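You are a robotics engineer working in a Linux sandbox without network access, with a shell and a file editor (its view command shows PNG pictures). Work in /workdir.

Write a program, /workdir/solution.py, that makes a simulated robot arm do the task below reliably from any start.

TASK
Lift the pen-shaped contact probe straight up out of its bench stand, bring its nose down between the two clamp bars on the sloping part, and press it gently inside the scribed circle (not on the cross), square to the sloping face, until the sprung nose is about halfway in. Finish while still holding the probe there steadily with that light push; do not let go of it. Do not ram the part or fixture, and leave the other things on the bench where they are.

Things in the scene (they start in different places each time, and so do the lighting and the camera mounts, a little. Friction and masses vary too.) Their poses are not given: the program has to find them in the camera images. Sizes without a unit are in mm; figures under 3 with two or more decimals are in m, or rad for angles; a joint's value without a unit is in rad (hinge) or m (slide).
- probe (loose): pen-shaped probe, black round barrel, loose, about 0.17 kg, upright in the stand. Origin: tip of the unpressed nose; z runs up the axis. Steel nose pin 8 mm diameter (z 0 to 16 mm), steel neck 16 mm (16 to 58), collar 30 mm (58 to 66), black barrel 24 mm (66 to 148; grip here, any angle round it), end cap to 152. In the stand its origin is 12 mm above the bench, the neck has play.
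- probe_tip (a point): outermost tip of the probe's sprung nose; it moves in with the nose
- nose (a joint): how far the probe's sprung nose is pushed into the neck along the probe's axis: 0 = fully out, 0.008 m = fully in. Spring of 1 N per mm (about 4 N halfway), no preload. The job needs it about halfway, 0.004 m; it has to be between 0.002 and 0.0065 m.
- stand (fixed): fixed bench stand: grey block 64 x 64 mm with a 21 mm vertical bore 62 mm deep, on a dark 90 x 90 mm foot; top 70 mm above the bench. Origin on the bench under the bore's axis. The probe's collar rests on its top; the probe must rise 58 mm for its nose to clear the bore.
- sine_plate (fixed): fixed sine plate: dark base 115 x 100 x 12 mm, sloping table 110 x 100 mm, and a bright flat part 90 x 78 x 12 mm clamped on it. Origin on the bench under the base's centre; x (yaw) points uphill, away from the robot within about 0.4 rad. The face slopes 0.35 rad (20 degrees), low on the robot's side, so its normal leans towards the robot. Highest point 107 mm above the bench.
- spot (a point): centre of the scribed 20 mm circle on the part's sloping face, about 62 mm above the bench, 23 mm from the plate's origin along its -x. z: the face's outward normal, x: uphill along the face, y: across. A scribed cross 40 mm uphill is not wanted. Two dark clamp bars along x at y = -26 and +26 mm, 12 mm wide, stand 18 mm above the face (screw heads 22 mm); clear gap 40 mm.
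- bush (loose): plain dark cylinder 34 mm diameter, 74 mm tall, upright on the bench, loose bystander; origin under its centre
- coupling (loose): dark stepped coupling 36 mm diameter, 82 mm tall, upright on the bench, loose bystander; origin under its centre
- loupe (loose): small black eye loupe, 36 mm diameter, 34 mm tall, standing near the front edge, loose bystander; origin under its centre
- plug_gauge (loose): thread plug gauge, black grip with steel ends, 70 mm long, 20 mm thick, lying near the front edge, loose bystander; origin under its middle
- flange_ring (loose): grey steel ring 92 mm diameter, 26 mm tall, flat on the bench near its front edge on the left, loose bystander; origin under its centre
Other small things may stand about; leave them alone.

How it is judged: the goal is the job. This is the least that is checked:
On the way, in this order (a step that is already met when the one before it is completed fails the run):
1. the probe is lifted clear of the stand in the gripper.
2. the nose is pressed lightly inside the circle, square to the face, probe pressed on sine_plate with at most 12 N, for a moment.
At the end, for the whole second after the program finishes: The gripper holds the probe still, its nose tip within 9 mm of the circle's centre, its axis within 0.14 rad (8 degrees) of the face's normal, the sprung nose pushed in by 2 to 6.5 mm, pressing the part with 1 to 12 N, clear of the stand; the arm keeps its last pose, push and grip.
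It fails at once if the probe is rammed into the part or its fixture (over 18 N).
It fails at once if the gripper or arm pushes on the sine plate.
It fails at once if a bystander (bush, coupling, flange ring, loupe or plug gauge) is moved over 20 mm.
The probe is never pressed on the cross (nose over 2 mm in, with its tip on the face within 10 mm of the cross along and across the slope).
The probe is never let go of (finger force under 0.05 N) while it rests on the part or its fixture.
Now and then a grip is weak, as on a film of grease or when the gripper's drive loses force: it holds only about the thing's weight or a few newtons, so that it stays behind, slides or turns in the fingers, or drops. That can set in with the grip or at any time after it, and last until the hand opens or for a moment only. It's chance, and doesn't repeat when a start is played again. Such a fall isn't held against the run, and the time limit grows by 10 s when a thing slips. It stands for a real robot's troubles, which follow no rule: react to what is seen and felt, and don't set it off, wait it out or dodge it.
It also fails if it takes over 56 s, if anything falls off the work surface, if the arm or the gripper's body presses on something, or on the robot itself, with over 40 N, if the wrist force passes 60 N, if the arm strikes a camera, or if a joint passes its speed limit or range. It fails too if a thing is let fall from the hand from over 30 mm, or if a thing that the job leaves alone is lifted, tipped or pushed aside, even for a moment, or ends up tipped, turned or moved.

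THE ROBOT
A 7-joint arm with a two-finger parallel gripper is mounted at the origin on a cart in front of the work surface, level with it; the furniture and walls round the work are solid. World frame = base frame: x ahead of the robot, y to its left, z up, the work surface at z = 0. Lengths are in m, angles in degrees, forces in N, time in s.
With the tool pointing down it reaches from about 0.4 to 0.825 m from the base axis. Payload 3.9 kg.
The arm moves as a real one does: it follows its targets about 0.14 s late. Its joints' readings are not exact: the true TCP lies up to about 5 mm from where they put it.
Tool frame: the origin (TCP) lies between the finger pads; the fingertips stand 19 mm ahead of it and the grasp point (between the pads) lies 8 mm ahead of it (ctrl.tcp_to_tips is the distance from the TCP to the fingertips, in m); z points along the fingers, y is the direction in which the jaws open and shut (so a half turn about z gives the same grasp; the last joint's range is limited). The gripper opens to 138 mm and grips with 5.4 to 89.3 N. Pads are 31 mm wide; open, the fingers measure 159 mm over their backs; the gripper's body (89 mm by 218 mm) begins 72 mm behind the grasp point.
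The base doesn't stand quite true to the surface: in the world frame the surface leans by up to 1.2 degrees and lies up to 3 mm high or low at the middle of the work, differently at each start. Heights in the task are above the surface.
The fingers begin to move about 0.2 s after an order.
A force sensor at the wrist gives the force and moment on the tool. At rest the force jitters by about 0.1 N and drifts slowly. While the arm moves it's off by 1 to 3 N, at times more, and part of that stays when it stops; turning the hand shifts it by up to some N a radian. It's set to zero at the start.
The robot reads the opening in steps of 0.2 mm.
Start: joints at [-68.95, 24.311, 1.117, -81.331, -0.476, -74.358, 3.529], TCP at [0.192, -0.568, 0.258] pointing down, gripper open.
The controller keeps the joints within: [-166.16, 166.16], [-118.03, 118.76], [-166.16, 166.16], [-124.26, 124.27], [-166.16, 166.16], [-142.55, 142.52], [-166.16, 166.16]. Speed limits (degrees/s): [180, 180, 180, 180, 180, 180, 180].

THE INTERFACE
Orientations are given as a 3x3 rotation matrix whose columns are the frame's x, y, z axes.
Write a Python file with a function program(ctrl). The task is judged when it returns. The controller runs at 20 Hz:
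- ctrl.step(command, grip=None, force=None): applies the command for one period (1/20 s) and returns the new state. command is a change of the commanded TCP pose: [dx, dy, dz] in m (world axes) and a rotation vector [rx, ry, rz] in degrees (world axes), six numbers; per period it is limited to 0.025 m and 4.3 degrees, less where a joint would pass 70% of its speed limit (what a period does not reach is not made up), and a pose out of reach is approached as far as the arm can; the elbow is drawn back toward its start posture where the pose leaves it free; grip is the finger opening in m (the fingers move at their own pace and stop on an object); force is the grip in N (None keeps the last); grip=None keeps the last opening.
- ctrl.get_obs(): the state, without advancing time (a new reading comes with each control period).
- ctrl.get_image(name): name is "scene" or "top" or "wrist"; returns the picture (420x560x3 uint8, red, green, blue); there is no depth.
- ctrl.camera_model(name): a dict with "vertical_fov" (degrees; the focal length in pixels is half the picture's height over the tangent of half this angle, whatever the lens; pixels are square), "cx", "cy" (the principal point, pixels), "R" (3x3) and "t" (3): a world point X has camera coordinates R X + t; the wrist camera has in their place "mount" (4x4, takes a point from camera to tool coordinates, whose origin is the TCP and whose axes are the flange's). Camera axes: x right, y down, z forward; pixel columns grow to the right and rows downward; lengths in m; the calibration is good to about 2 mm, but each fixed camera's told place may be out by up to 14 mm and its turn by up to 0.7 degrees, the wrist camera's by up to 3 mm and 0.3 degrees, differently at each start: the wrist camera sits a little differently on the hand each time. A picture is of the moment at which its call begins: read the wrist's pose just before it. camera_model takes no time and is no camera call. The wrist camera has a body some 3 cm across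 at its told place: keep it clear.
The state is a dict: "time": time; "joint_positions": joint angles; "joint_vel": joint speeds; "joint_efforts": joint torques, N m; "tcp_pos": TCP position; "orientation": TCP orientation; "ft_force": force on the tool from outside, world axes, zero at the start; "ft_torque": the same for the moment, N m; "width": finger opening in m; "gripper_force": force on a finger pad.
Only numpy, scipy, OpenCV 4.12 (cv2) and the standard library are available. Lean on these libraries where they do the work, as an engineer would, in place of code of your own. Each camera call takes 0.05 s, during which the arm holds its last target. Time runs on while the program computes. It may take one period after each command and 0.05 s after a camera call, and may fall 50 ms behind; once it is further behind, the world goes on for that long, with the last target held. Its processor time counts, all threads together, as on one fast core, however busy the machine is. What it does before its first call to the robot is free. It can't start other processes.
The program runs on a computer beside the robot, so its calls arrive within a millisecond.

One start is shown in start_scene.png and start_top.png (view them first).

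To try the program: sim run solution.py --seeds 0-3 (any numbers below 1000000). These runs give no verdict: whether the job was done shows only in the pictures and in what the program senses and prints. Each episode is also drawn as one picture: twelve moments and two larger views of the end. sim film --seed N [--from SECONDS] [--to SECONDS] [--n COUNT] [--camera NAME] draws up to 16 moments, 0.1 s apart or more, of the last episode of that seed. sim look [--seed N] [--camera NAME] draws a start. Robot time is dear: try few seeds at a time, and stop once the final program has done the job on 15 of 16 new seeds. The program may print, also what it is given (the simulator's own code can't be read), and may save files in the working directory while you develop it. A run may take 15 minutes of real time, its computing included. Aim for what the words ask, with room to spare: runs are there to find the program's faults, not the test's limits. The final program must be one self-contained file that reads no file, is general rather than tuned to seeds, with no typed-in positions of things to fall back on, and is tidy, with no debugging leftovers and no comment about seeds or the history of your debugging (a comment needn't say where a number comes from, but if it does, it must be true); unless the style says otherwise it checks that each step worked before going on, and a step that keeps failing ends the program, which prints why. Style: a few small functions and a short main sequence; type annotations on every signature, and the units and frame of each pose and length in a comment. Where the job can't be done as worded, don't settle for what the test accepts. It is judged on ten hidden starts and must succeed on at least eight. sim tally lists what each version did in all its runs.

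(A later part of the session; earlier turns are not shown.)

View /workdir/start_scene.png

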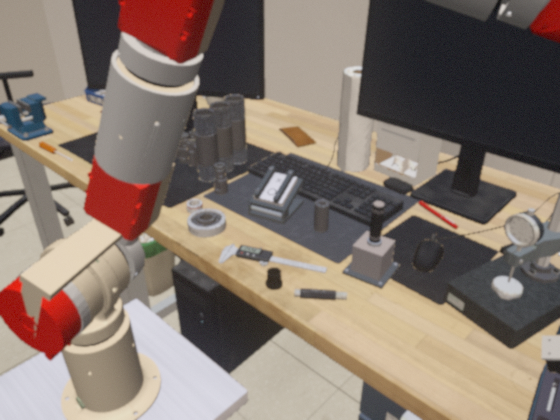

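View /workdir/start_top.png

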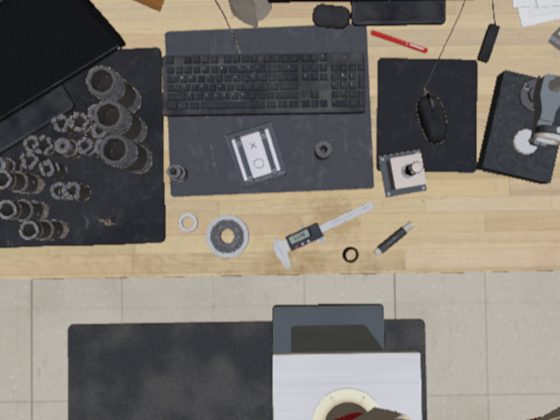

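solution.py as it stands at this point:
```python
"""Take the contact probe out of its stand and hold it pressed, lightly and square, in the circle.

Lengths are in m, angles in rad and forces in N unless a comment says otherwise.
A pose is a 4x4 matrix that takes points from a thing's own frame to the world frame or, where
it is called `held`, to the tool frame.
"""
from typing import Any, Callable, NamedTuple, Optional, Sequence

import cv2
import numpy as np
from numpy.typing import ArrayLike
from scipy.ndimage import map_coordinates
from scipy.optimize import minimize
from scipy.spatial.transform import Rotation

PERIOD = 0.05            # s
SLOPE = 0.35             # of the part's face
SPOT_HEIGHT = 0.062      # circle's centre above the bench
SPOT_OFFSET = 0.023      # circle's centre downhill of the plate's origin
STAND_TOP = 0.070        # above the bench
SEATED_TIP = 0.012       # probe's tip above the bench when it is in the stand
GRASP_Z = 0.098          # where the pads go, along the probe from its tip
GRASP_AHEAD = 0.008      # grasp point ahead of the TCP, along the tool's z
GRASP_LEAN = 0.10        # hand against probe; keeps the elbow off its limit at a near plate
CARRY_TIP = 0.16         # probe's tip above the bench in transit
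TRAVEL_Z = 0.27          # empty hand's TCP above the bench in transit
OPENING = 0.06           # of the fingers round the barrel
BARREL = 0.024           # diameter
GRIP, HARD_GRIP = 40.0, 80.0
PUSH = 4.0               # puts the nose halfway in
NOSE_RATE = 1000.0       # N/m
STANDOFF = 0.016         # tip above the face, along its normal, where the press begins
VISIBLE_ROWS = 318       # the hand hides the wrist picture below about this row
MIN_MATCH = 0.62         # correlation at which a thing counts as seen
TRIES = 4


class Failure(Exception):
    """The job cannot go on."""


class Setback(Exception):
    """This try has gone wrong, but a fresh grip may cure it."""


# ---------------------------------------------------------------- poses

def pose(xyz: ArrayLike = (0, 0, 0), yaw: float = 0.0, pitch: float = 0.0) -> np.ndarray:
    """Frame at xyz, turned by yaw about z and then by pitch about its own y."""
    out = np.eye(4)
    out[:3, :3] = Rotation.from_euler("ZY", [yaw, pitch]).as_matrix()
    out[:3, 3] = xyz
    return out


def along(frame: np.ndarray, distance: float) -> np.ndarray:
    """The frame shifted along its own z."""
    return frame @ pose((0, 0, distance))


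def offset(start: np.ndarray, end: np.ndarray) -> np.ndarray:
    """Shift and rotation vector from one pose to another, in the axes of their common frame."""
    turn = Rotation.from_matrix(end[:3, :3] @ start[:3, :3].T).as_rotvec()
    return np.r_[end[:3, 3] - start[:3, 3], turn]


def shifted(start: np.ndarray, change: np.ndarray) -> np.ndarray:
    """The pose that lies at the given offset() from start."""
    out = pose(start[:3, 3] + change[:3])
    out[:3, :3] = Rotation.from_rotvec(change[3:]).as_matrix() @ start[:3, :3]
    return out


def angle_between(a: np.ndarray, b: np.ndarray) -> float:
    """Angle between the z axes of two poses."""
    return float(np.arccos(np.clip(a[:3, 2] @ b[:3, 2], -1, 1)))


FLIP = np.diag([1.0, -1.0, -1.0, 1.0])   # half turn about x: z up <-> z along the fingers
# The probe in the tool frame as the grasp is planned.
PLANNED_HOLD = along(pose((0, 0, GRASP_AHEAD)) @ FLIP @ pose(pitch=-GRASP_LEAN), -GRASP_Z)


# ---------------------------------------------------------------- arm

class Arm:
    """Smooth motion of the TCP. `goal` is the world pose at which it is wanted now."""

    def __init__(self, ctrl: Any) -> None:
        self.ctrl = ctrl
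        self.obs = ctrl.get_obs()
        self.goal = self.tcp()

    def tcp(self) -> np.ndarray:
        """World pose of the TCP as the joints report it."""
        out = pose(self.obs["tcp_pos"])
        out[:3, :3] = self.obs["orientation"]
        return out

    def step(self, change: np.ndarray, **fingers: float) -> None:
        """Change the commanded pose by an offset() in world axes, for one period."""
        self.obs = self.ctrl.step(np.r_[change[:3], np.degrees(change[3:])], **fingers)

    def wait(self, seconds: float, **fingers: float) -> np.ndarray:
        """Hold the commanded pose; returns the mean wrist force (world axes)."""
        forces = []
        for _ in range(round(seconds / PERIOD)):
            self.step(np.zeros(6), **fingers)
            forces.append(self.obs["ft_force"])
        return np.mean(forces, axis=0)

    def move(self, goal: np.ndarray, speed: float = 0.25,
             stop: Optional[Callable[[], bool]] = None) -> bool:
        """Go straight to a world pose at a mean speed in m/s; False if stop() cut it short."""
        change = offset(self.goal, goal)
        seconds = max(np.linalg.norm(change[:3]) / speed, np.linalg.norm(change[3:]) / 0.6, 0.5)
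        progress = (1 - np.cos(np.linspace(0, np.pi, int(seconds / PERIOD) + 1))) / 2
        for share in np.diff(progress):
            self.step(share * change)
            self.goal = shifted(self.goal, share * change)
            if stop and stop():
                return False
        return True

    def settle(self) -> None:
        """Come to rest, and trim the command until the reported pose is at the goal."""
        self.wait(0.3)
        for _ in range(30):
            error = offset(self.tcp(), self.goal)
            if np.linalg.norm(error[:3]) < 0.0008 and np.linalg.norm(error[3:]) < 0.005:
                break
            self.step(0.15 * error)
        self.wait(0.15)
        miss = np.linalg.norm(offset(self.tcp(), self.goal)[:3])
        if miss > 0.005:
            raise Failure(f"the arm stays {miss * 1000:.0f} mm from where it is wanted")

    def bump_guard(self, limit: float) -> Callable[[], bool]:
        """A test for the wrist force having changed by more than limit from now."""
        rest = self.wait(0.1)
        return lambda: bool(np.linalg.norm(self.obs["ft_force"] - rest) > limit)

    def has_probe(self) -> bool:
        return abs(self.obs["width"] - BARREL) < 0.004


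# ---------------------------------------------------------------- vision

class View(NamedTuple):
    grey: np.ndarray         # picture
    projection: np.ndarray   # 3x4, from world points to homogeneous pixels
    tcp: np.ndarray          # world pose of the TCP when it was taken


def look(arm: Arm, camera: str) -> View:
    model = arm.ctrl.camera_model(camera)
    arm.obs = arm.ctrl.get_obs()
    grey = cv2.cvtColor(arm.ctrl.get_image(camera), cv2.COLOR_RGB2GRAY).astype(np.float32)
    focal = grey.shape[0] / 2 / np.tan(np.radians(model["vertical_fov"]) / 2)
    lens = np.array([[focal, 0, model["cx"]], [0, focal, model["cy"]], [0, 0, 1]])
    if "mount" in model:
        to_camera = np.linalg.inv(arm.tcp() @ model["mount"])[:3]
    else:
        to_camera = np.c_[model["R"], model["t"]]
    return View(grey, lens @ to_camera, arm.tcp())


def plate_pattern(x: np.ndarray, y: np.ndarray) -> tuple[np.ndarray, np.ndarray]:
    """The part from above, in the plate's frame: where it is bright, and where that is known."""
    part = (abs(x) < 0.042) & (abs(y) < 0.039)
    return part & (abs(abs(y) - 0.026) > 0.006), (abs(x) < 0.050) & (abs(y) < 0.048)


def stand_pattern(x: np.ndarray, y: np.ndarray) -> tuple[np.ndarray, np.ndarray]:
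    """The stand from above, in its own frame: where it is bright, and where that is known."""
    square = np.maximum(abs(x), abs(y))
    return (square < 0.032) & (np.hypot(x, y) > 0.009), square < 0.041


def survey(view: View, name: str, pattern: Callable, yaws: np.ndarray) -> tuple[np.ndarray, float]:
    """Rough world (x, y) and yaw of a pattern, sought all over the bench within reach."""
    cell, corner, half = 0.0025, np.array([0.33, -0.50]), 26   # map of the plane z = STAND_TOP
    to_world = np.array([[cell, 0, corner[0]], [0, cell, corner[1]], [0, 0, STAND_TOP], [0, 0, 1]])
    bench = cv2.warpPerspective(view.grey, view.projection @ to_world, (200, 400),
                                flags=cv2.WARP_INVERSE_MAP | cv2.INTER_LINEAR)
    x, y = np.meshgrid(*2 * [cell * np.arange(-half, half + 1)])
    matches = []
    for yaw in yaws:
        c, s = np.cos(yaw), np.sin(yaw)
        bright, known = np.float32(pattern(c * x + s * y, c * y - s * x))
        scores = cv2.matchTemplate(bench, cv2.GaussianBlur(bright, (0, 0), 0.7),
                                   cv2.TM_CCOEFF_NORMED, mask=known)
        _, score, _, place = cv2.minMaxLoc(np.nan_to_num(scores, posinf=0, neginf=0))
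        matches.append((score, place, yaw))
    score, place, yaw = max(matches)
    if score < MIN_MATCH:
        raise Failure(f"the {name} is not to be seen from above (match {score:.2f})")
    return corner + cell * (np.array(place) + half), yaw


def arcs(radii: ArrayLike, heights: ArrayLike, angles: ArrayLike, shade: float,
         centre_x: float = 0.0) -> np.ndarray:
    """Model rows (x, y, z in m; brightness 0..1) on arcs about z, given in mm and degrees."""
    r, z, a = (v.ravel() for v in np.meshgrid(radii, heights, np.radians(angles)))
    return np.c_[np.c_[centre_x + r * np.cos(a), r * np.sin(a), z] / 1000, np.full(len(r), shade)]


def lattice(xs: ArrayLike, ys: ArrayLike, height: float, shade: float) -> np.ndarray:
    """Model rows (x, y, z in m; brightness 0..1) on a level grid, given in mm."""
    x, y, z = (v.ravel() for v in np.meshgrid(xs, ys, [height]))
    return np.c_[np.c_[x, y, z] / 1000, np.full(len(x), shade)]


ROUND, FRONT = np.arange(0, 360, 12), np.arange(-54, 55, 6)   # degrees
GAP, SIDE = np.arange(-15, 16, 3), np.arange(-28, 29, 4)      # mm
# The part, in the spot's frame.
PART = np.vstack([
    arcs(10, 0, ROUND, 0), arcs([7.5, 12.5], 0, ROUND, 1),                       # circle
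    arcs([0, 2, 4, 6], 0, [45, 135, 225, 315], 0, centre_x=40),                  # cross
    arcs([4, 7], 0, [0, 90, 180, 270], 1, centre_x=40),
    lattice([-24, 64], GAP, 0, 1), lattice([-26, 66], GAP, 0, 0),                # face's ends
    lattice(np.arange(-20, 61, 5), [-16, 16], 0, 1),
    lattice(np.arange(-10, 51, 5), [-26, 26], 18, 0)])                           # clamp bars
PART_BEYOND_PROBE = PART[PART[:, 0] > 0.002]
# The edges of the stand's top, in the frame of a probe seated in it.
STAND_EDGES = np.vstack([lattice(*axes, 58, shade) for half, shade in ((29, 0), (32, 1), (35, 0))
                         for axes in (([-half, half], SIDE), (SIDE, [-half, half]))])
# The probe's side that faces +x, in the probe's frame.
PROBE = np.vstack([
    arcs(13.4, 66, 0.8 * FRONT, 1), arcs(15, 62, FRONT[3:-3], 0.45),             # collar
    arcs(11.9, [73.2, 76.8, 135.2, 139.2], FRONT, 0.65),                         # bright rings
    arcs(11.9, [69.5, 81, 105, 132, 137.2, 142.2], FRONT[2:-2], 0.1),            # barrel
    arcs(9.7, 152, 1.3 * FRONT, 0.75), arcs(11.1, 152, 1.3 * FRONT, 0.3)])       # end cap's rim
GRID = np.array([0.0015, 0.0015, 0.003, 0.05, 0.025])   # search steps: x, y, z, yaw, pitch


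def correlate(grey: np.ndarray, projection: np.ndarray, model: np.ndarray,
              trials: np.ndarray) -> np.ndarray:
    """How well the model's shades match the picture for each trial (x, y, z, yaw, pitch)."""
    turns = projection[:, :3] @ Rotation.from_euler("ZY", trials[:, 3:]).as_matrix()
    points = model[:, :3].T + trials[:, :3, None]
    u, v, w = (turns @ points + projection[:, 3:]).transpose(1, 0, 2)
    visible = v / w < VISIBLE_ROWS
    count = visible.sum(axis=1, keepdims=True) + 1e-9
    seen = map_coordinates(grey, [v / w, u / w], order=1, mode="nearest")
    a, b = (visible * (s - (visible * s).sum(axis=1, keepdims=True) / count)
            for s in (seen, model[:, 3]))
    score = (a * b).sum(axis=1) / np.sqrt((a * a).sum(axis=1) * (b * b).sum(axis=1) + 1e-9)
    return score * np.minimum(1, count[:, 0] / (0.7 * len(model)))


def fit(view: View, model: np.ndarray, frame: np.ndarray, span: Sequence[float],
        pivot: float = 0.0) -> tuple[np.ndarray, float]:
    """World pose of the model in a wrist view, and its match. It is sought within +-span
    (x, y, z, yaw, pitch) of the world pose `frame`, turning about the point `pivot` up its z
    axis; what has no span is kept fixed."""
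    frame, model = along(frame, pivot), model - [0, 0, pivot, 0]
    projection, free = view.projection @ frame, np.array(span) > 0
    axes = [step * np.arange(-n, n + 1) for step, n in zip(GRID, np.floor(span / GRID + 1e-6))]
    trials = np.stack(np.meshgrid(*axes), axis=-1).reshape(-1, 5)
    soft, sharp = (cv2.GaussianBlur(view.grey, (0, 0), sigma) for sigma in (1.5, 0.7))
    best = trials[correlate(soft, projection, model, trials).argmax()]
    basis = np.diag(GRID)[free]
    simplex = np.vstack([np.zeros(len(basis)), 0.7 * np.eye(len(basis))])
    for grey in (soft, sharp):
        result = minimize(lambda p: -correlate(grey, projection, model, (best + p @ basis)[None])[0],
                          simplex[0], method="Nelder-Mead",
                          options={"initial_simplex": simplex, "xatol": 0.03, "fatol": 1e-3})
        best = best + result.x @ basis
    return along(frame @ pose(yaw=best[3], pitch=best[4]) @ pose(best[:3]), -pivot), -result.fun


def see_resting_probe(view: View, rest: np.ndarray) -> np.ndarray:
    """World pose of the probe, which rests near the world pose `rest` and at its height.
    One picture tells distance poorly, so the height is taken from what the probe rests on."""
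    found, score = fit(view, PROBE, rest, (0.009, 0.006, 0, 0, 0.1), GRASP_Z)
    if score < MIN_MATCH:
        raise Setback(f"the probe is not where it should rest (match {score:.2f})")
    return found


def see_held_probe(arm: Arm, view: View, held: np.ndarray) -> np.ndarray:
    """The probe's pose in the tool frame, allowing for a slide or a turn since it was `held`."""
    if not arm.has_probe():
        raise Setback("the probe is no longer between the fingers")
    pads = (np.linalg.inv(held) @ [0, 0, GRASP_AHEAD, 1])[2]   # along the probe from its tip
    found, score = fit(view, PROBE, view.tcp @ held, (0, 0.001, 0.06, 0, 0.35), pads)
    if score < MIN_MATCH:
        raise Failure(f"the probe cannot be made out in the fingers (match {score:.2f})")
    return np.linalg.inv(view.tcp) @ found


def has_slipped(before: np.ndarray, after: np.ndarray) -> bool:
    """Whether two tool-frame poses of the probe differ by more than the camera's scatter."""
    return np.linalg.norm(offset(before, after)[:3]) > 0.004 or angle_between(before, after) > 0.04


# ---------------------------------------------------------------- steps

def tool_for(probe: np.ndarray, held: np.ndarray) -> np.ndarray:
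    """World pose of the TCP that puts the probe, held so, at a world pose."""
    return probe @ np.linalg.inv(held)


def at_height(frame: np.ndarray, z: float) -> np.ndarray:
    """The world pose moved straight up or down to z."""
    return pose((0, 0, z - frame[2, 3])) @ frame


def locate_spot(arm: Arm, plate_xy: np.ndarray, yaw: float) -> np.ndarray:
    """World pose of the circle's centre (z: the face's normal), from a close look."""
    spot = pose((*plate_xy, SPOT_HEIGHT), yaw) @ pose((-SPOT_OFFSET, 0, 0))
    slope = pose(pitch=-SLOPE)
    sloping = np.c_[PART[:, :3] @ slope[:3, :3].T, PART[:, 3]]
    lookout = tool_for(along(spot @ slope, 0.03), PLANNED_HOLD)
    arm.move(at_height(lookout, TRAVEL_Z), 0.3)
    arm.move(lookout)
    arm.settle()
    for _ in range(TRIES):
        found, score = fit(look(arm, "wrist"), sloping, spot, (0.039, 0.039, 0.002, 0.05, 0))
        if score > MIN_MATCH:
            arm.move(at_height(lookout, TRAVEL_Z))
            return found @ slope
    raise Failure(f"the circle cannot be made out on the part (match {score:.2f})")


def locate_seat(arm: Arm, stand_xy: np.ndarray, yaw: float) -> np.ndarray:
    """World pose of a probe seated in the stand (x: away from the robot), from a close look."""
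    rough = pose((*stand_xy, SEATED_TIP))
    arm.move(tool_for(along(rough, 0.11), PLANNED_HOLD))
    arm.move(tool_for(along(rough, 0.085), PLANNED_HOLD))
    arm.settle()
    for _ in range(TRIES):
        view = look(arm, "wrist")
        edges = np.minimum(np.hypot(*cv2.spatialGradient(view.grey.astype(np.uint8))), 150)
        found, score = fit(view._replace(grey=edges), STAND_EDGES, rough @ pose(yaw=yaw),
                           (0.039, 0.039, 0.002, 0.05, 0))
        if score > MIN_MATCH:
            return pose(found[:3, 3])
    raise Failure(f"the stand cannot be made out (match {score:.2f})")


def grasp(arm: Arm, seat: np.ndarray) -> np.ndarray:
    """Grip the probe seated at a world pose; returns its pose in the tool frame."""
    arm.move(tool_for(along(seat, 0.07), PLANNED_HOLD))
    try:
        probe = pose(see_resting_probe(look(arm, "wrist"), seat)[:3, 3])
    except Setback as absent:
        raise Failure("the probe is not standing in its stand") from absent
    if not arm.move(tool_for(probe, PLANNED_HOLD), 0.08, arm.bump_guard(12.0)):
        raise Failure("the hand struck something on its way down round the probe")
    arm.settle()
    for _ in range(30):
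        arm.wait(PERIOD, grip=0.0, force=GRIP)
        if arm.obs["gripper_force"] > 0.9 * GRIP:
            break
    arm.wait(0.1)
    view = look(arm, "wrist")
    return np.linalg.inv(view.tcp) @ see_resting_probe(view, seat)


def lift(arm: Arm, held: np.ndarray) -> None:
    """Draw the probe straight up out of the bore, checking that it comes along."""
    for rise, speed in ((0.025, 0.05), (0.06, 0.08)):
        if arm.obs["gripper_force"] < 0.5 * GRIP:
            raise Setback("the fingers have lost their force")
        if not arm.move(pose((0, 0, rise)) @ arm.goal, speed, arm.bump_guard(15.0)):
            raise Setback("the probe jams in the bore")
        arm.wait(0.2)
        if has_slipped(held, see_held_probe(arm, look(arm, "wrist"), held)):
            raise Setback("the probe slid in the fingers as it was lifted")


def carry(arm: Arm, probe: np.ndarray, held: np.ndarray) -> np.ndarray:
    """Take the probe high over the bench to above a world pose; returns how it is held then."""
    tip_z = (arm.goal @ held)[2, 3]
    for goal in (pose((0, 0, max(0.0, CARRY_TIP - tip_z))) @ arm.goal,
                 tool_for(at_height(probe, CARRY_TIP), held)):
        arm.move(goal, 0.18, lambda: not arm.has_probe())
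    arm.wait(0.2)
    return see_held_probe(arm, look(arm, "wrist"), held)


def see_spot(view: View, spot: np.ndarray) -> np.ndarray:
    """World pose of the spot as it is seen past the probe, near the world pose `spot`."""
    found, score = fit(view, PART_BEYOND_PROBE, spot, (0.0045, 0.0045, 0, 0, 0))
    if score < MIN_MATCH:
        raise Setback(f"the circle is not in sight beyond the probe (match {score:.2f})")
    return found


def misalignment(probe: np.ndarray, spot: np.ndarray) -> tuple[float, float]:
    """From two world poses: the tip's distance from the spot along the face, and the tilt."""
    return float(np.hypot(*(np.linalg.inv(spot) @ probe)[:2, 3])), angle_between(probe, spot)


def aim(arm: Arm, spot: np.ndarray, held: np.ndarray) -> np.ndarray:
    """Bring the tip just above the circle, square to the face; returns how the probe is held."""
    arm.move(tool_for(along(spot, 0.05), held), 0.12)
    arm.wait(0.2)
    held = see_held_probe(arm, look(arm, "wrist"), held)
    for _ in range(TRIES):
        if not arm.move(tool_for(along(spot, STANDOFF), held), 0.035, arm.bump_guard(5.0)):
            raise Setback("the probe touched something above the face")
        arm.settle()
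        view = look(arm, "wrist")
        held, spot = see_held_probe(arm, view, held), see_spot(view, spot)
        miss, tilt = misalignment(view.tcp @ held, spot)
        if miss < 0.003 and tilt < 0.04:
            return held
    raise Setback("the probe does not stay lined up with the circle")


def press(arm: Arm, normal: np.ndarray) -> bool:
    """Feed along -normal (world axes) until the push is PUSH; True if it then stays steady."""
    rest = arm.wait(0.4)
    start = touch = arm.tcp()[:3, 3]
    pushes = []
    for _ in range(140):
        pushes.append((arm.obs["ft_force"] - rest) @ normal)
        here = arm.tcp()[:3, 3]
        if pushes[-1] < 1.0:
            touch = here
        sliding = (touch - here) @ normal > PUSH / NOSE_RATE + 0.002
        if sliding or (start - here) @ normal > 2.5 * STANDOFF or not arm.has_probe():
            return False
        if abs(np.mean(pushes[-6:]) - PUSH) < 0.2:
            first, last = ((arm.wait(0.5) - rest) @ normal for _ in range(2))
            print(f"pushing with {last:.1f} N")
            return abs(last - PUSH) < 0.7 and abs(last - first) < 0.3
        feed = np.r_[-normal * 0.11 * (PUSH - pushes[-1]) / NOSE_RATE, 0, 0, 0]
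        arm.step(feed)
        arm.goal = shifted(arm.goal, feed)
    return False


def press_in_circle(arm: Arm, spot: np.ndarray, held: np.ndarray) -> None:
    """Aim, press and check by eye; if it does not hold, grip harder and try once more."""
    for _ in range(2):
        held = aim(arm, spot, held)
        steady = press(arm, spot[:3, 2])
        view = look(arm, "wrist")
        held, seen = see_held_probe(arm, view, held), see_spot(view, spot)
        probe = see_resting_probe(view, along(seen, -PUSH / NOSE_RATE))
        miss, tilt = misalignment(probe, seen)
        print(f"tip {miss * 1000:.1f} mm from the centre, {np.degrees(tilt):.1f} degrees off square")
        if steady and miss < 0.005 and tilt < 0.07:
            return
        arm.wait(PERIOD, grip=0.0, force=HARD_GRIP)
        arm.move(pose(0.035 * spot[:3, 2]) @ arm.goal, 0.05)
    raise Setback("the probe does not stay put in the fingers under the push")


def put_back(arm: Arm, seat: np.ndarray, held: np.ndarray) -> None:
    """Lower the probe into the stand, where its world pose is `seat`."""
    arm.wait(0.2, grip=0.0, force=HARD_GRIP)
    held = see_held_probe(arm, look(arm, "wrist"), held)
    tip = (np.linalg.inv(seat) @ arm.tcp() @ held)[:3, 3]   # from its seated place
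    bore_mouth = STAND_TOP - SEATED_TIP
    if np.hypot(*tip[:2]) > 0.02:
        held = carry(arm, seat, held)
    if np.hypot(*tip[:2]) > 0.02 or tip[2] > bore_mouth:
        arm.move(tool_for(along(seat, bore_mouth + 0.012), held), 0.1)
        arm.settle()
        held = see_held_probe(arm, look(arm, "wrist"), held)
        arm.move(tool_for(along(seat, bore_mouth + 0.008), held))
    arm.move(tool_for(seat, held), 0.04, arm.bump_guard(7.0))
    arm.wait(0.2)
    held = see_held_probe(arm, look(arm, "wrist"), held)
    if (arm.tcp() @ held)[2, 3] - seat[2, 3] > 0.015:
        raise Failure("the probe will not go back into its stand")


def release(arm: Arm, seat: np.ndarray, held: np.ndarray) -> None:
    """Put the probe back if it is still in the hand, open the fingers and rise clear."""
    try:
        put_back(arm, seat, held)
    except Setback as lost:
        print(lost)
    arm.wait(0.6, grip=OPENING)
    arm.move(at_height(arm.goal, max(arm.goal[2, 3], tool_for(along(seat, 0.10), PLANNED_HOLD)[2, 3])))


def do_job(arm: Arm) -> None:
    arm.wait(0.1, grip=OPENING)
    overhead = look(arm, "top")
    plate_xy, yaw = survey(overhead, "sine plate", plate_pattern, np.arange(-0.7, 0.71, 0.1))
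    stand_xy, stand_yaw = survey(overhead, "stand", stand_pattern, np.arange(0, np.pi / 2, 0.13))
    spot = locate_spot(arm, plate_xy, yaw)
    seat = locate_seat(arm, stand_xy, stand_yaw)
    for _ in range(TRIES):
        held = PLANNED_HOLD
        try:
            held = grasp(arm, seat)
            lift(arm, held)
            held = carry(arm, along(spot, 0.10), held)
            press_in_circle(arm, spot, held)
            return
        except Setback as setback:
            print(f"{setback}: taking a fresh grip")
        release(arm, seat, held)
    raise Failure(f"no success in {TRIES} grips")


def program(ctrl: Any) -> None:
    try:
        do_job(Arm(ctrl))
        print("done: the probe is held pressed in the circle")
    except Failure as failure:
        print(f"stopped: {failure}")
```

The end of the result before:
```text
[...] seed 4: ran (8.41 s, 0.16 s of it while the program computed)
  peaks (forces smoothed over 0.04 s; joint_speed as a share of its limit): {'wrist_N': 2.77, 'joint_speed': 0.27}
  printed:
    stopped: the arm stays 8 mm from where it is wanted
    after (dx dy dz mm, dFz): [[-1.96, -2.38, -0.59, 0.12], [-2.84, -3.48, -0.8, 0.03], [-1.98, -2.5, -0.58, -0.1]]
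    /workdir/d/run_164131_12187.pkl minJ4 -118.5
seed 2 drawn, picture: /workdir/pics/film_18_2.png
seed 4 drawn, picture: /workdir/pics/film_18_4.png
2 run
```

```bash
cd /workdir; python3 - <<'E'
import pickle,numpy as np,glob
np.set_printoptions(precision=2,suppress=True,linewidth=200)
R=pickle.load(open(glob.glob('d/run_164131*')[0],'rb'))
for o in R['obs'][:70:5]+R['obs'][70::2]: print(round(o['time'],2),o['joint_positions'],o['tcp_pos']*1e3,o['ft_force'])
E
```

View /workdir/pics/film_18_4.png

```text
0.05 [-69.23  24.31   1.48 -81.34  -0.21 -74.28   3.6 ] [ 194.02 -568.4   257.02] [-0.38 -0.16 -0.03]
0.51 [-69.14  24.11   1.47 -81.35  -0.22 -74.25   3.6 ] [ 194.91 -568.13  259.06] [-0.67  0.04 -0.36]
0.76 [-67.4   21.66   1.35 -84.96  -0.25 -72.6    3.55] [ 203.32 -544.61  259.76] [-1.03 -0.18 -0.53]
1.01 [-63.75  16.6    1.43 -91.92  -0.15 -69.73   3.91] [ 220.35 -494.12  261.6 ] [-0.49 -0.82 -0.66]
1.26 [ -57.86    9.69    2.7  -100.61    0.1   -66.79    5.87] [ 249.89 -416.77  263.54] [ 0.31 -0.94 -0.86]
1.51 [ -49.76    2.09    5.78 -109.1     0.17  -64.14   10.68] [ 286.86 -321.86  265.54] [ 1.   -1.42 -2.02]
1.76 [ -39.99   -4.4    11.31 -115.47    0.18  -62.16   19.05] [ 327.63 -216.72  267.48] [ 2.31 -2.11 -1.14]
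2.01 [ -29.41   -7.56   19.04 -118.34   -0.52  -60.62   30.27] [ 370.36 -106.9   269.22] [ 1.03 -2.03  1.4 ]
2.26 [ -19.22   -6.66   27.29 -118.13   -3.5   -59.62   42.33] [405.13   0.46 268.02] [ 0.94 -2.56 -1.35]
2.51 [ -10.36   -2.27   33.01 -114.58   -8.83  -59.38   53.03] [440.91  91.79 270.15] [ 2.07 -2.09  0.03]
2.76 [  -2.52    3.08   35.28 -109.91  -14.45  -60.47   60.35] [468.27 164.05 271.6 ] [ 2.13 -0.97  1.18]
3.01 [   3.77    7.2    34.89 -105.85  -18.18  -61.75   63.86] [485.36 213.47 272.57] [ 2.76  0.08 -0.05]
3.26 [   7.85    9.17   32.43 -103.68  -19.45  -62.19   64.59] [494.2  231.54 272.4 ] [ 3.64 -0.92  0.68]
3.51 [  10.73   11.41   28.24 -105.69  -20.98  -57.77   66.39] [504.11 225.59 241.12] [ 1.48 -1.84  1.1 ]
3.76 [  13.71   14.12   24.65 -109.04  -22.95  -52.21   68.76] [504.7  222.94 197.48] [ 2.87 -1.43 -0.63]
3.86 [  14.83   14.37   23.67 -109.22  -22.97  -51.64   68.77] [503.59 225.43 194.03] [ 2.61 -1.47  0.08]
3.96 [  15.91   14.48   22.73 -109.22  -22.91  -51.4    68.51] [502.51 227.67 192.93] [ 2.7  -1.57  0.13]
4.06 [  16.95   14.58   21.78 -109.23  -22.55  -51.27   68.17] [500.15 229.66 191.38] [ 2.54 -1.45 -0.1 ]
4.16 [  17.95   14.69   20.85 -109.23  -22.14  -51.06   67.78] [498.07 231.98 189.74] [ 2.39 -2.15  0.13]
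4.26 [  18.73   14.79   20.09 -109.22  -21.73  -50.82   67.39] [496.51 233.97 188.24] [ 2.93 -1.19 -0.11]
4.36 [  19.28   14.9    19.24 -109.17  -21.36  -50.67   67.02] [496.36 232.85 187.11] [ 1.92 -1.36 -0.54]
4.46 [  19.76   14.97   18.15 -108.82  -21.09  -50.5    66.7 ] [499.93 230.43 188.57] [ 2.81 -1.6  -0.1 ]
4.56 [  20.3    15.04   17.04 -108.49  -20.82  -50.39   66.41] [502.85 227.83 189.91] [ 2.72 -0.88 -0.3 ]
4.66 [  20.82   15.09   16.09 -108.26  -20.57  -50.32   66.14] [504.61 225.89 190.74] [ 3.39 -1.55  0.03]
4.76 [  21.31   15.16   15.39 -108.09  -20.33  -50.26   65.88] [505.36 225.47 191.02] [ 3.   -1.58  0.41]
4.86 [  21.91   15.23   14.73 -107.98  -20.09  -50.2    65.64] [505.09 226.09 190.95] [ 2.97 -1.5   0.72]
4.96 [  22.75   15.29   14.08 -107.9   -19.86  -50.16   65.41] [503.62 228.74 190.71] [ 2.14 -1.35  0.18]
5.06 [  23.7    15.35   13.45 -107.82  -19.65  -50.11   65.19] [501.72 232.47 190.53] [ 2.64 -1.   -0.2 ]
5.16 [  24.67   15.42   12.77 -107.74  -19.44  -50.07   64.97] [499.77 235.95 190.33] [ 2.87 -1.25 -0.06]
5.26 [  25.32   15.48   12.47 -107.65  -19.22  -50.04   64.74] [498.02 239.93 190.08] [ 3.19 -2.07  0.3 ]
5.36 [  25.72   15.55   11.93 -107.53  -18.95  -49.93   64.46] [498.41 240.28 190.03] [1.84 0.47 0.2 ]
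5.46 [  25.81   15.63   10.84 -107.45  -18.8   -49.95   64.28] [501.33 231.86 189.94] [ 2.62 -2.06 -0.16]
5.56 [  25.86   15.7     9.98 -107.36  -18.6   -49.95   64.11] [503.71 225.36 189.97] [ 2.98 -1.33  0.03]
```

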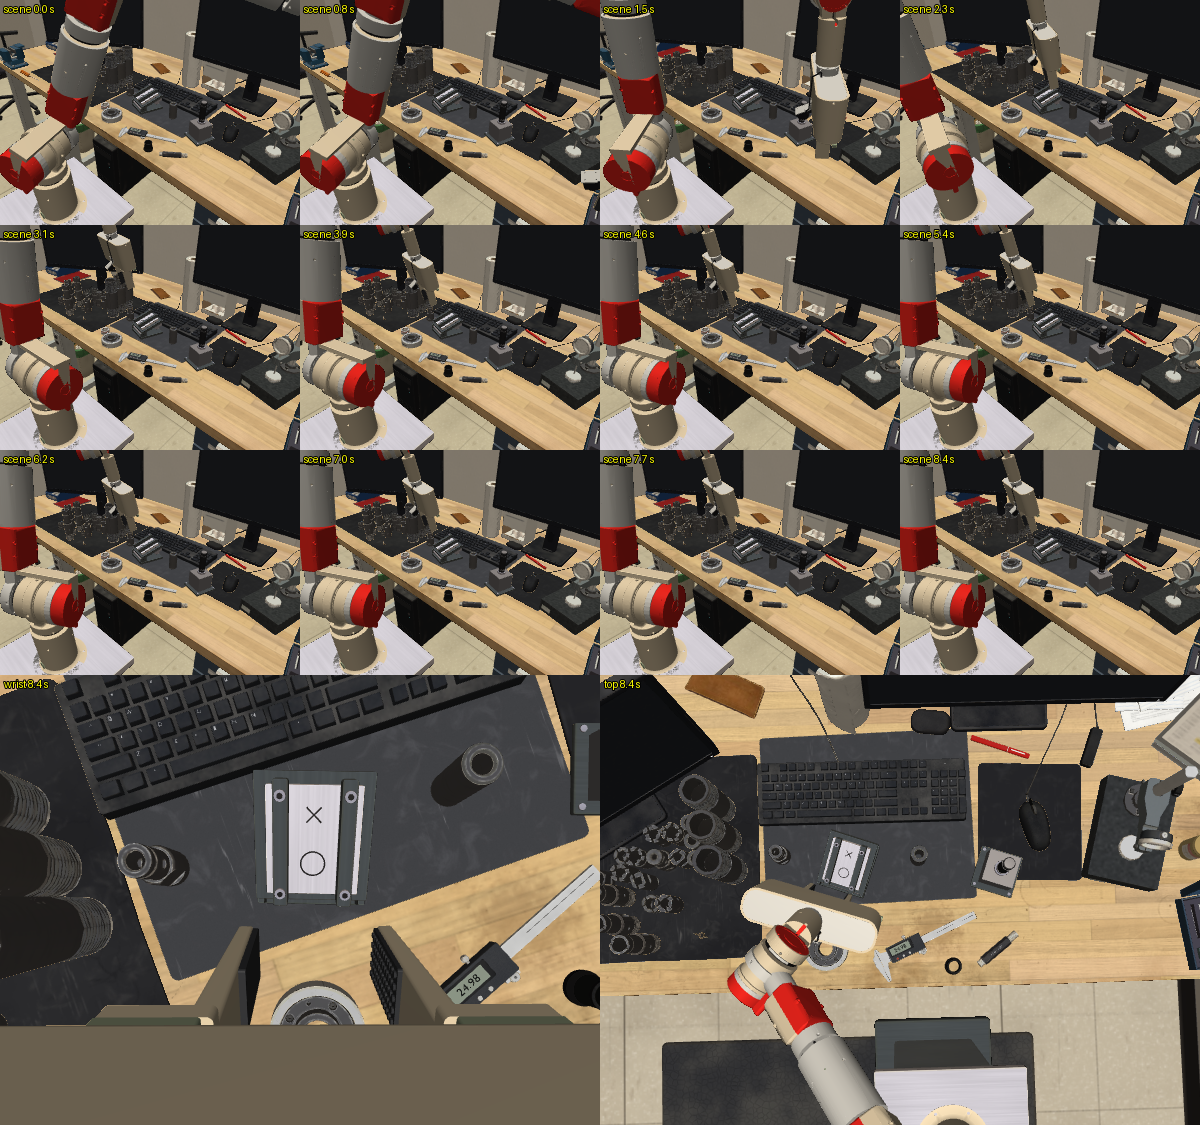

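```bash
cd /workdir; python3 - <<'E'
s=open('solution.py').read()
def rep(a,b,new):
    global s
    i=s.index(a);j=s.index(b,i);s=s[:i]+new+s[j:]
def sub(a,b):
    global s
    assert s.count(a)==1,a
    s=s.replace(a,b)
rep("class Arm:","# ---------------------------------------------------------------- vision",'''class Arm:
    """Smooth motion of the TCP, and what the hand feels."""

    def __init__(self, ctrl: Any) -> None:
        self.ctrl = ctrl
        self.obs = ctrl.get_obs()
        self.goal = self.tcp()       # world pose at which the TCP is wanted now
        self.held = PLANNED_HOLD     # the probe in the tool frame, as last seen

    def tcp(self) -> np.ndarray:
        """World pose of the TCP as the joints report it."""
        out = pose(self.obs["tcp_pos"])
        out[:3, :3] = self.obs["orientation"]
        return out

    def has_probe(self) -> bool:
        return abs(self.obs["width"] - BARREL) < 0.004

    def step(self, change: np.ndarray, **fingers: float) -> None:
        """Shift the goal by an offset() in world axes, in one period."""
        self.obs = self.ctrl.step(np.r_[change[:3], np.degrees(change[3:])], **fingers)
        self.goal = shifted(self.goal, change)

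    def wait(self, seconds: float, **fingers: float) -> np.ndarray:
        """Keep the goal; returns the mean wrist force (world axes)."""
        forces = []
        for _ in range(round(seconds / PERIOD)):
            self.step(np.zeros(6), **fingers)
            forces.append(self.obs["ft_force"])
        return np.mean(forces, axis=0)

    def freeze(self, seconds: float) -> np.ndarray:
        """Like wait(), but as after the program's end: with no commands the elbow stays put."""
        forces = []
        for _ in range(round(seconds / PERIOD)):
            self.ctrl.get_image("wrist")
            self.obs = self.ctrl.get_obs()
            forces.append(self.obs["ft_force"])
        return np.mean(forces, axis=0)

    def move(self, goal: np.ndarray, speed: float = 0.25,
             stop: Optional[Callable[[], bool]] = None) -> bool:
        """Take the TCP straight to a world pose at about `speed` m/s; False if stop() ended it."""
        change = offset(self.goal, goal)
        seconds = 0.4 + max(np.linalg.norm(change[:3]) / speed, np.linalg.norm(change[3:]) / 0.7)
        progress = (1 - np.cos(np.linspace(0, np.pi, int(seconds / PERIOD) + 1))) / 2
        for share in np.diff(progress):
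            self.step(share * change)
            if stop and stop():
                return False
        return True

    def place(self, probe: np.ndarray, speed: float = 0.25,
              stop: Optional[Callable[[], bool]] = None) -> bool:
        """move() such that the probe, as it is held, comes to a world pose."""
        return self.move(probe @ np.linalg.inv(self.held), speed, stop)

    def rise(self, height: float, speed: float = 0.15,
             stop: Optional[Callable[[], bool]] = None) -> bool:
        """move() straight up."""
        return self.move(pose((0, 0, max(height, 0.0))) @ self.goal, speed, stop)

    def come_to_rest(self) -> None:
        self.wait(0.2)
        for _ in range(8):
            before = self.obs["tcp_pos"]
            self.wait(0.2)
            if np.linalg.norm(self.obs["tcp_pos"] - before) < 0.0008:
                return

    def settle(self) -> None:
        """Come to rest, and make up what the reported pose lacks of the goal."""
        goal = self.goal
        for tolerance in (0.0015, 0.002, 0.003, 0.005):
            self.come_to_rest()
            miss = np.linalg.norm(offset(self.tcp(), goal)[:3])
            if miss < tolerance and angle_between(self.tcp(), goal) < 0.015:
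                return
            self.goal = self.tcp()
            self.move(goal)
        raise Failure(f"the arm stays {miss * 1000:.0f} mm from where it is wanted")

    def bump_guard(self, limit: float) -> Callable[[], bool]:
        """A test for the wrist force having changed by more than limit from now."""
        rest = self.wait(0.1)
        return lambda: bool(np.linalg.norm(self.obs["ft_force"] - rest) > limit)


''')
rep("def see_held_probe","def has_slipped",'''def track_probe(arm: Arm) -> View:
    """Look how the probe has slid or turned between the pads, and update arm.held."""
    view = look(arm, "wrist")
    if not arm.has_probe():
        raise Setback("the probe is no longer between the fingers")
    pads = (np.linalg.inv(arm.held) @ [0, 0, GRASP_AHEAD, 1])[2]   # along the probe from its tip
    found, score = fit(view, PROBE, view.tcp @ arm.held, (0, 0.001, 0.06, 0, 0.35), pads)
    if score < MIN_MATCH:
        raise Failure(f"the probe cannot be made out in the fingers (match {score:.2f})")
    arm.held = np.linalg.inv(view.tcp) @ found
    return view


''')
i=s.index("def see_spot");j=s.index("def aim");helpers=s[i:j]
rep("def has_slipped","def program",helpers+'''# ---------------------------------------------------------------- steps

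def at_height(frame: np.ndarray, z: float) -> np.ndarray:
    """The world pose moved straight up or down to z."""
    return pose((0, 0, z - frame[2, 3])) @ frame


def locate_spot(arm: Arm, plate_xy: np.ndarray, yaw: float) -> np.ndarray:
    """World pose of the circle's centre (z: the face's normal), from a close look."""
    rough = pose((*plate_xy, SPOT_HEIGHT), yaw) @ pose((-SPOT_OFFSET, 0, 0))
    slope = pose(pitch=-SLOPE)
    sloping_part = np.c_[PART[:, :3] @ slope[:3, :3].T, PART[:, 3]]
    lookout = along(rough @ slope, 0.04)
    arm.place(at_height(lookout, CARRY_TIP), 0.33)
    arm.place(lookout)
    for _ in range(TRIES):
        arm.wait(0.4)
        found, score = fit(look(arm, "wrist"), sloping_part, rough, (0.045, 0.045, 0.002, 0.05, 0))
        if score > MIN_MATCH:
            arm.place(at_height(lookout, CARRY_TIP))
            return found @ slope
    raise Failure(f"the circle cannot be made out on the part (match {score:.2f})")


def locate_seat(arm: Arm, stand_xy: np.ndarray, yaw: float) -> np.ndarray:
    """World pose of a probe seated in the stand (axes as the world's), from a close look."""
    rough = pose((*stand_xy, SEATED_TIP))
    arm.place(along(rough, 0.13))
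    arm.place(along(rough, 0.10))
    for _ in range(TRIES):
        arm.wait(0.4)
        view = look(arm, "wrist")
        edges = np.minimum(np.hypot(*cv2.spatialGradient(view.grey.astype(np.uint8))), 150)
        found, score = fit(view._replace(grey=edges), STAND_EDGES, rough @ pose(yaw=yaw),
                           (0.045, 0.045, 0.002, 0.05, 0))
        if score > MIN_MATCH:
            return pose(found[:3, 3])
    raise Failure(f"the stand cannot be made out (match {score:.2f})")


def grasp(arm: Arm, seat: np.ndarray) -> None:
    """Grip the barrel of the probe that is seated at a world pose."""
    arm.place(along(seat, 0.08))
    arm.settle()
    try:
        probe = pose(see_resting_probe(look(arm, "wrist"), seat)[:3, 3])
    except Setback as absent:
        raise Failure("the probe is not standing in its stand") from absent
    if not arm.place(probe, 0.12, arm.bump_guard(12.0)):
        raise Failure("the hand struck something on its way down round the probe")
    arm.settle()
    for _ in range(20):
        arm.wait(PERIOD, grip=0.0, force=GRIP)
        if arm.obs["gripper_force"] > 0.9 * GRIP:
            break
    arm.wait(0.1)
    view = look(arm, "wrist")
    arm.held = np.linalg.inv(view.tcp) @ see_resting_probe(view, seat)


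def lift(arm: Arm) -> None:
    """Draw the probe straight up out of the bore, checking that it comes along."""
    gripped = arm.held
    for height, speed in ((0.025, 0.06), (0.06, 0.1)):
        if arm.obs["gripper_force"] < 0.5 * GRIP:
            raise Setback("the fingers have lost their force")
        if not arm.rise(height, speed, arm.bump_guard(15.0)):
            raise Setback("the probe jams in the bore")
        arm.wait(0.2)
        track_probe(arm)
        if np.linalg.norm(offset(gripped, arm.held)[:3]) > 0.004:
            raise Setback("the probe slid in the fingers as it was lifted")


def carry(arm: Arm, probe: np.ndarray) -> None:
    """Take the probe, high over the things on the bench, to above a world pose."""
    arm.rise(CARRY_TIP - (arm.goal @ arm.held)[2, 3])
    track_probe(arm)
    arm.place(at_height(probe, CARRY_TIP), 0.2, lambda: not arm.has_probe())
    arm.wait(0.2)
    track_probe(arm)


def aim(arm: Arm, spot: np.ndarray) -> None:
    """Bring the tip to just above the spot (a world pose), square to the face."""
    arm.place(along(spot, 0.05), 0.15)
    track_probe(arm)
    for _ in range(TRIES):
        if not arm.place(along(spot, STANDOFF), 0.05, arm.bump_guard(5.0)):
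            arm.move(pose(0.03 * spot[:3, 2]) @ arm.tcp(), 0.2)
            track_probe(arm)
            continue
        arm.settle()
        view = track_probe(arm)
        spot = see_spot(view, spot)
        miss, tilt = misalignment(view.tcp @ arm.held, spot)
        if miss < 0.003 and tilt < 0.04:
            return
    raise Setback("the probe does not stay lined up with the circle")


def press(arm: Arm, normal: np.ndarray) -> bool:
    """Feed along -normal (world axes) until the push is PUSH; True if it then holds by itself."""
    rest = arm.wait(0.4)
    start = touch = arm.obs["tcp_pos"]
    on_target = 0
    for _ in range(200):
        push, here = (arm.obs["ft_force"] - rest) @ normal, arm.obs["tcp_pos"]
        if push < 1.0:
            touch = here
        sliding = (touch - here) @ normal > PUSH / NOSE_RATE + 0.002
        if sliding or (start - here) @ normal > 2.5 * STANDOFF or not arm.has_probe():
            return False
        arm.step(np.r_[-normal * 0.11 * (PUSH - push) / NOSE_RATE, 0, 0, 0])
        on_target += abs(push - PUSH) < 0.4
        if on_target == 20:
            first, last = ((arm.freeze(0.5) - rest) @ normal for _ in range(2))
            if abs(last - PUSH) < 0.6 and abs(last - first) < 0.3:
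                print(f"pushing steadily with {last:.1f} N")
                return True
            on_target = 10
    return False


def press_in_circle(arm: Arm, spot: np.ndarray) -> None:
    """Aim, press and check by eye; if that does not hold, grip harder and try once more."""
    for _ in range(2):
        aim(arm, spot)
        steady = press(arm, spot[:3, 2])
        view = track_probe(arm)
        if steady:
            seen = see_spot(view, spot)
            miss, tilt = misalignment(see_resting_probe(view, along(seen, -PUSH / NOSE_RATE)), seen)
            print(f"tip {miss * 1000:.1f} mm off centre, axis {np.degrees(tilt):.1f} deg off square")
            if miss < 0.005 and tilt < 0.07:
                return
        print("the press does not hold: backing off")
        arm.wait(PERIOD, grip=0.0, force=HARD_GRIP)
        arm.move(pose(0.035 * spot[:3, 2]) @ arm.goal, 0.08)
        track_probe(arm)
    raise Setback("the probe does not stay put in the fingers under the push")


def put_back(arm: Arm, seat: np.ndarray) -> None:
    """Lower the probe into the stand, where its world pose is `seat`."""
    arm.wait(0.1, grip=0.0, force=HARD_GRIP)
    tip = (np.linalg.inv(seat) @ track_probe(arm).tcp @ arm.held)[:3, 3]   # in the seat's frame
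    mouth = STAND_TOP - SEATED_TIP
    away = np.hypot(*tip[:2]) > 0.02
    if away:
        carry(arm, seat)
    if away or tip[2] > mouth:
        for clearance in (0.02, 0.01):
            arm.place(along(seat, mouth + clearance), 0.15)
            arm.settle()
            track_probe(arm)
    arm.place(seat, 0.05, arm.bump_guard(7.0))
    arm.wait(0.2)
    if (track_probe(arm).tcp @ arm.held)[2, 3] - seat[2, 3] > 0.015:
        raise Failure("the probe will not go back into its stand")


def let_go(arm: Arm, seat: np.ndarray) -> None:
    """Put the probe back if it is still in the hand, open the fingers and rise clear."""
    try:
        put_back(arm, seat)
    except Setback as lost:
        print(lost)
    arm.wait(0.6, grip=OPENING)
    arm.held = PLANNED_HOLD
    arm.rise(seat[2, 3] + 0.08 - (arm.goal @ arm.held)[2, 3])


def do_job(arm: Arm) -> None:
    arm.wait(0.1, grip=OPENING)
    overhead = look(arm, "top")
    plate_xy, plate_yaw = survey(overhead, "plate", plate_pattern, np.arange(-0.7, 0.71, 0.1))
    stand_xy, stand_yaw = survey(overhead, "stand", stand_pattern, np.arange(0, np.pi / 2, 0.13))
    spot = locate_spot(arm, plate_xy, plate_yaw)
    seat = locate_seat(arm, stand_xy, stand_yaw)
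    for _ in range(TRIES):
        try:
            grasp(arm, seat)
            lift(arm)
            carry(arm, along(spot, 0.10))
            press_in_circle(arm, spot)
            return
        except Setback as setback:
            print(f"{setback}: taking a fresh grip")
        let_go(arm, seat)
    raise Failure(f"no success in {TRIES} grips")


''')
rep("TRAVEL_Z","OPENING =","")
open('solution.py','w').write(s)
E
cat solution.py harness.py > dev.py; sim run dev.py --seeds 2,4,5,6,7,8
```

```text
seed 2: ran (28.08 s, 0.53 s of it while the program computed)
  peaks (forces smoothed over 0.04 s; joint_speed as a share of its limit): {'wrist_N': 5.37, 'joint_speed': 0.37}
  printed:
    pushing steadily with 4.1 N
    tip 1.0 mm off centre, axis 1.0 deg off square
    done: the probe is held pressed in the circle
    after (dx dy dz mm, dFz): [[-0.0, -0.0, 0.0, 0.12], [0.0, -0.01, -0.0, 0.14], [0.0, -0.01, -0.0, 0.07]]
    /workdir/d/run_166754_12451.pkl minJ4 -120.6
    4.4 part 0.90 [515.8 185.5  58.4] | 7.7 stand 0.78 [554.4 -87.3   9.9] | 10.5 probe 0.83 h[ 16.5   1.7 185.4] -5.5 | 12.6 probe 0.95 h[  9.7   1.  105.7] -5.7 | 13.7 probe 0.95 h[  9.7   1.  105.7] -5.7 | 15.1 probe 0.95 h[  9.7   1.  105.7] -5.7 | 15.9 probe 0.95 h[  9.7   1.  105.7] -5.7 | 18.1 probe 0.94 h[  9.7   1.  105.6] -5.7 | 18.9 probe 0.94 h[  9.8   1.  105.6] -5.7 | 20.5 probe 0.94 h[  9.8   1.  105.5] -5.7 | 20.5 beyond 0.91 [515.8 185.6  58.4] | 25.3 probe 0.94 h[  9.9   1.  105.5] -5.8 | 25.3 beyond 0.92 [515.8 185.7  58.4] | 25.3 probe 0.94 h[  9.6   1.2 110.1] -6.7
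seed 4: ran (27.94 s, 0.59 s of it while the program computed)
  peaks (forces smoothed over 0.04 s; joint_speed as a share of its limit): {'wrist_N': 4.42, 'joint_speed': 0.36}
  printed:
    pushing steadily with 4.3 N
    tip 0.6 mm off centre, axis 1.0 deg off square
    done: the probe is held pressed in the circle
    after (dx dy dz mm, dFz): [[-0.02, 0.04, 0.01, 0.04], [-0.03, 0.04, 0.01, 0.09], [-0.03, 0.04, 0.01, 0.1]]
    /workdir/d/run_166753_12187.pkl minJ4 -119.4
    4.5 part 0.88 [561.4 203.9  58.7] | 7.9 stand 0.74 [ 558.8 -113.    14.6] | 10.2 probe 0.84 h[ 15.7  -1.1 185.5] -4.5 | 12.3 probe 0.90 h[  9.6   0.2 105.7] -4.3 | 13.5 probe 0.90 h[ 10.1   0.2 105.6] -4.6 | 14.8 probe 0.90 h[ 10.1   0.3 105.7] -4.6 | 15.7 probe 0.90 h[ 10.2   0.3 105.7] -4.6 | 18.0 probe 0.89 h[ 10.1   0.3 105.6] -4.6 | 18.8 probe 0.89 h[ 10.2   0.3 105.7] -4.6 | 20.4 probe 0.88 h[ 10.1   0.3 105.6] -4.6 | 20.4 beyond 0.92 [561.3 203.7  58.7] | 25.1 probe 0.88 h[ 10.3   0.3 105.6] -4.7 | 25.1 beyond 0.93 [561.3 203.7  58.7] | 25.1 probe 0.90 h[  9.9   0.7 110.6] -5.6
seed 5: ran (27.68 s, 0.58 s of it while the program computed)
  peaks (forces smoothed over 0.04 s; joint_speed as a share of its limit): {'wrist_N': 2.79, 'joint_speed': 0.21}
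  printed:
    pushing steadily with 4.0 N
    tip 2.0 mm off centre, axis 1.2 deg off square
    done: the probe is held pressed in the circle
    after (dx dy dz mm, dFz): [[-0.0, 0.0, 0.0, 0.02], [-0.0, 0.0, 0.0, 0.01], [-0.0, 0.0, 0.0, 0.03]]
    /workdir/d/run_166686_11682.pkl minJ4 -121.8
    3.6 part 0.88 [ 499.9 -110.9   53.7] | 7.1 stand 0.77 [576.7 218.2  16.1] | 9.4 probe 0.83 h[ 14.4   1.9 186.7] -4.9 | 12.5 probe 0.90 h[ 10.7   1.  104.8] -5.1 | 13.6 probe 0.90 h[ 10.2   1.1 105. ] -4.8 | 15.0 probe 0.90 h[ 10.2   1.  105. ] -4.8 | 15.8 probe 0.89 h[ 10.2   1.1 105. ] -4.8 | 18.1 probe 0.89 h[ 10.7   1.1 104.8] -5.1 | 19.0 probe 0.89 h[ 10.7   1.  104.8] -5.1 | 20.6 probe 0.89 h[ 10.7   1.  104.8] -5.1 | 20.6 beyond 0.92 [ 500.3 -110.8   53.8] | 24.9 probe 0.89 h[ 10.7   1.  104.7] -5.1 | 24.9 beyond 0.94 [ 500.3 -110.9   53.8] | 24.9 probe 0.90 h[  9.8   1.5 112. ] -6.2
seed 6: ran (27.16 s, 0.41 s of it while the program computed)
  peaks (forces smoothed over 0.04 s; joint_speed as a share of its limit): {'wrist_N': 4.2, 'joint_speed': 0.28}
  printed:
    pushing steadily with 4.0 N
    tip 0.7 mm off centre, axis 1.2 deg off square
    done: the probe is held pressed in the circle
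    after (dx dy dz mm, dFz): [[-0.03, 0.0, -0.03, -0.01], [-0.04, 0.0, -0.03, -0.01], [-0.05, 0.0, -0.03, 0.04]]
    /workdir/d/run_166703_8173.pkl minJ4 -119.9
    4.3 part 0.89 [533.7 184.3  63.8] | 7.6 stand 0.81 [583.6 -94.2  18.9] | 9.9 probe 0.83 h[ 15.6  -0.4 185.5] -4.1 | 12.0 probe 0.90 h[  9.6   1.2 105.6] -3.7 | 13.2 probe 0.90 h[ 10.6   1.1 108.8] -4.2 | 14.5 probe 0.90 h[ 10.7   1.1 108.9] -4.2 | 15.3 probe 0.90 h[ 10.7   1.1 108.9] -4.3 | 17.5 probe 0.88 h[ 10.6   1.1 108.8] -4.2 | 18.3 probe 0.88 h[ 10.6   1.1 108.8] -4.2 | 19.9 probe 0.88 h[ 10.6   1.1 108.8] -4.2 | 19.9 beyond 0.93 [533.8 184.2  63.9] | 24.4 probe 0.88 h[ 10.7   1.1 108.8] -4.2 | 24.4 beyond 0.94 [533.9 184.3  63.9] | 24.4 probe 0.89 h[ 10.3   1.5 114.7] -5.3
seed 7: ran (34.55 s, 0.65 s of it while the program computed)
  peaks (forces smoothed over 0.04 s; joint_speed as a share of its limit): {'wrist_N': 3.81, 'joint_speed': 0.22}
  printed:
    the probe slid in the fingers as it was lifted: taking a fresh grip
    pushing steadily with 4.0 N
    tip 1.0 mm off centre, axis 0.8 deg off square
    done: the probe is held pressed in the circle
    after (dx dy dz mm, dFz): [[0.0, 0.0, -0.0, -0.04], [0.0, 0.0, -0.0, -0.06], [0.0, 0.0, -0.0, -0.11]]
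    /workdir/d/run_168011_8530.pkl minJ4 -120.2
    3.8 part 0.90 [513.1 -68.9  58.8] | 7.0 stand 0.81 [561.5 226.7  18.7] | 9.6 probe 0.83 h[ 15.4   1.3 186.6] -5.6 | 12.4 probe 0.97 h[ 10.8  -0.3 104.9] -5.9 | 13.6 probe 0.90 h[ 11.8  -0.5 129.3] -5.2 | 13.8 probe 0.90 h[ 11.9  -0.4 129.6] -5.3 | 14.5 probe 0.90 h[ 11.4  -0.5 130.5] -5.0 | 17.1 probe 0.83 h[ 1.850e+01 -1.000e-01  1.849e+02] -5.8 | 19.2 probe 0.97 h[ 10.   -0.4 105.5] -5.9 | 20.4 probe 0.97 h[ 10.   -0.4 105.5] -5.9 | 21.7 probe 0.97 h[ 10.   -0.4 105.5] -5.9 | 22.5 probe 0.97 h[ 10.   -0.4 105.5] -5.9 | 24.6 probe 0.95 h[ 10.1  -0.3 105.5] -5.9 | 25.4 probe 0.95 h[ 10.1  -0.3 105.5] -5.9 | 27.1 probe 0.95 h[ 10.1  -0.4 105.5] -5.9 | 27.1 beyond 0.94 [513.3 -68.8  58.9] | 31.7 probe 0.95 h[ 10.1  -0.3 105.5] -5.9 | 31.7 beyond 0.96 [513.3 -68.8  58.9] | 31.8 probe 0.95 h[ 9.700e+00 -1.000e-01  1.097e+02] -6.7
seed 8: ran (29.52 s, 0.57 s of it while the program computed)
  peaks (forces smoothed over 0.04 s; joint_speed as a share of its limit): {'wrist_N': 5.25, 'joint_speed': 0.25}
  printed:
    pushing steadily with 4.1 N
    tip 1.3 mm off centre, axis 0.6 deg off square
    done: the probe is held pressed in the circle
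    after (dx dy dz mm, dFz): [[-0.03, 0.01, 0.01, 0.01], [-0.04, 0.01, 0.01, -0.06], [-0.04, 0.01, 0.01, -0.08]]
    /workdir/d/run_167678_10383.pkl minJ4 -120.2
    4.4 part 0.87 [520.8 229.5  58.9] | 7.8 stand 0.65 [ 573.6 -111.8   12. ] | 9.6 probe 0.86 h[ 16.8  -0.2 184.9] -5.1 | 11.7 probe 0.93 h[  9.8  -0.7 105.5] -5.2 | 12.8 probe 0.96 h[ 11.1  -0.6 105.3] -5.9 | 14.2 probe 0.96 h[ 11.2  -0.6 105.4] -6.0 | 15.0 probe 0.96 h[ 11.2  -0.6 105.4] -6.0 | 17.4 probe 0.95 h[ 11.1  -0.6 105.3] -6.0 | 18.1 probe 0.95 h[ 11.2  -0.7 105.4] -6.0 | 21.8 probe 0.95 h[ 11.1  -0.6 105.3] -5.9 | 21.8 beyond 0.92 [521.3 229.6  59. ] | 26.6 probe 0.95 h[ 11.1  -0.6 105.3] -5.9 | 26.6 beyond 0.92 [521.5 229.8  59.1] | 26.7 probe 0.94 h[ 11.4  -0.5 107.5] -6.6
seed 2 drawn, picture: /workdir/pics/film_24_2.png
seed 4 drawn, picture: /workdir/pics/film_24_4.png
seed 5 drawn, picture: /workdir/pics/film_24_5.png
seed 6 drawn, picture: /workdir/pics/film_24_6.png
seed 7 drawn, picture: /workdir/pics/film_24_7.png
seed 8 drawn, picture: /workdir/pics/film_24_8.png
6 run
```

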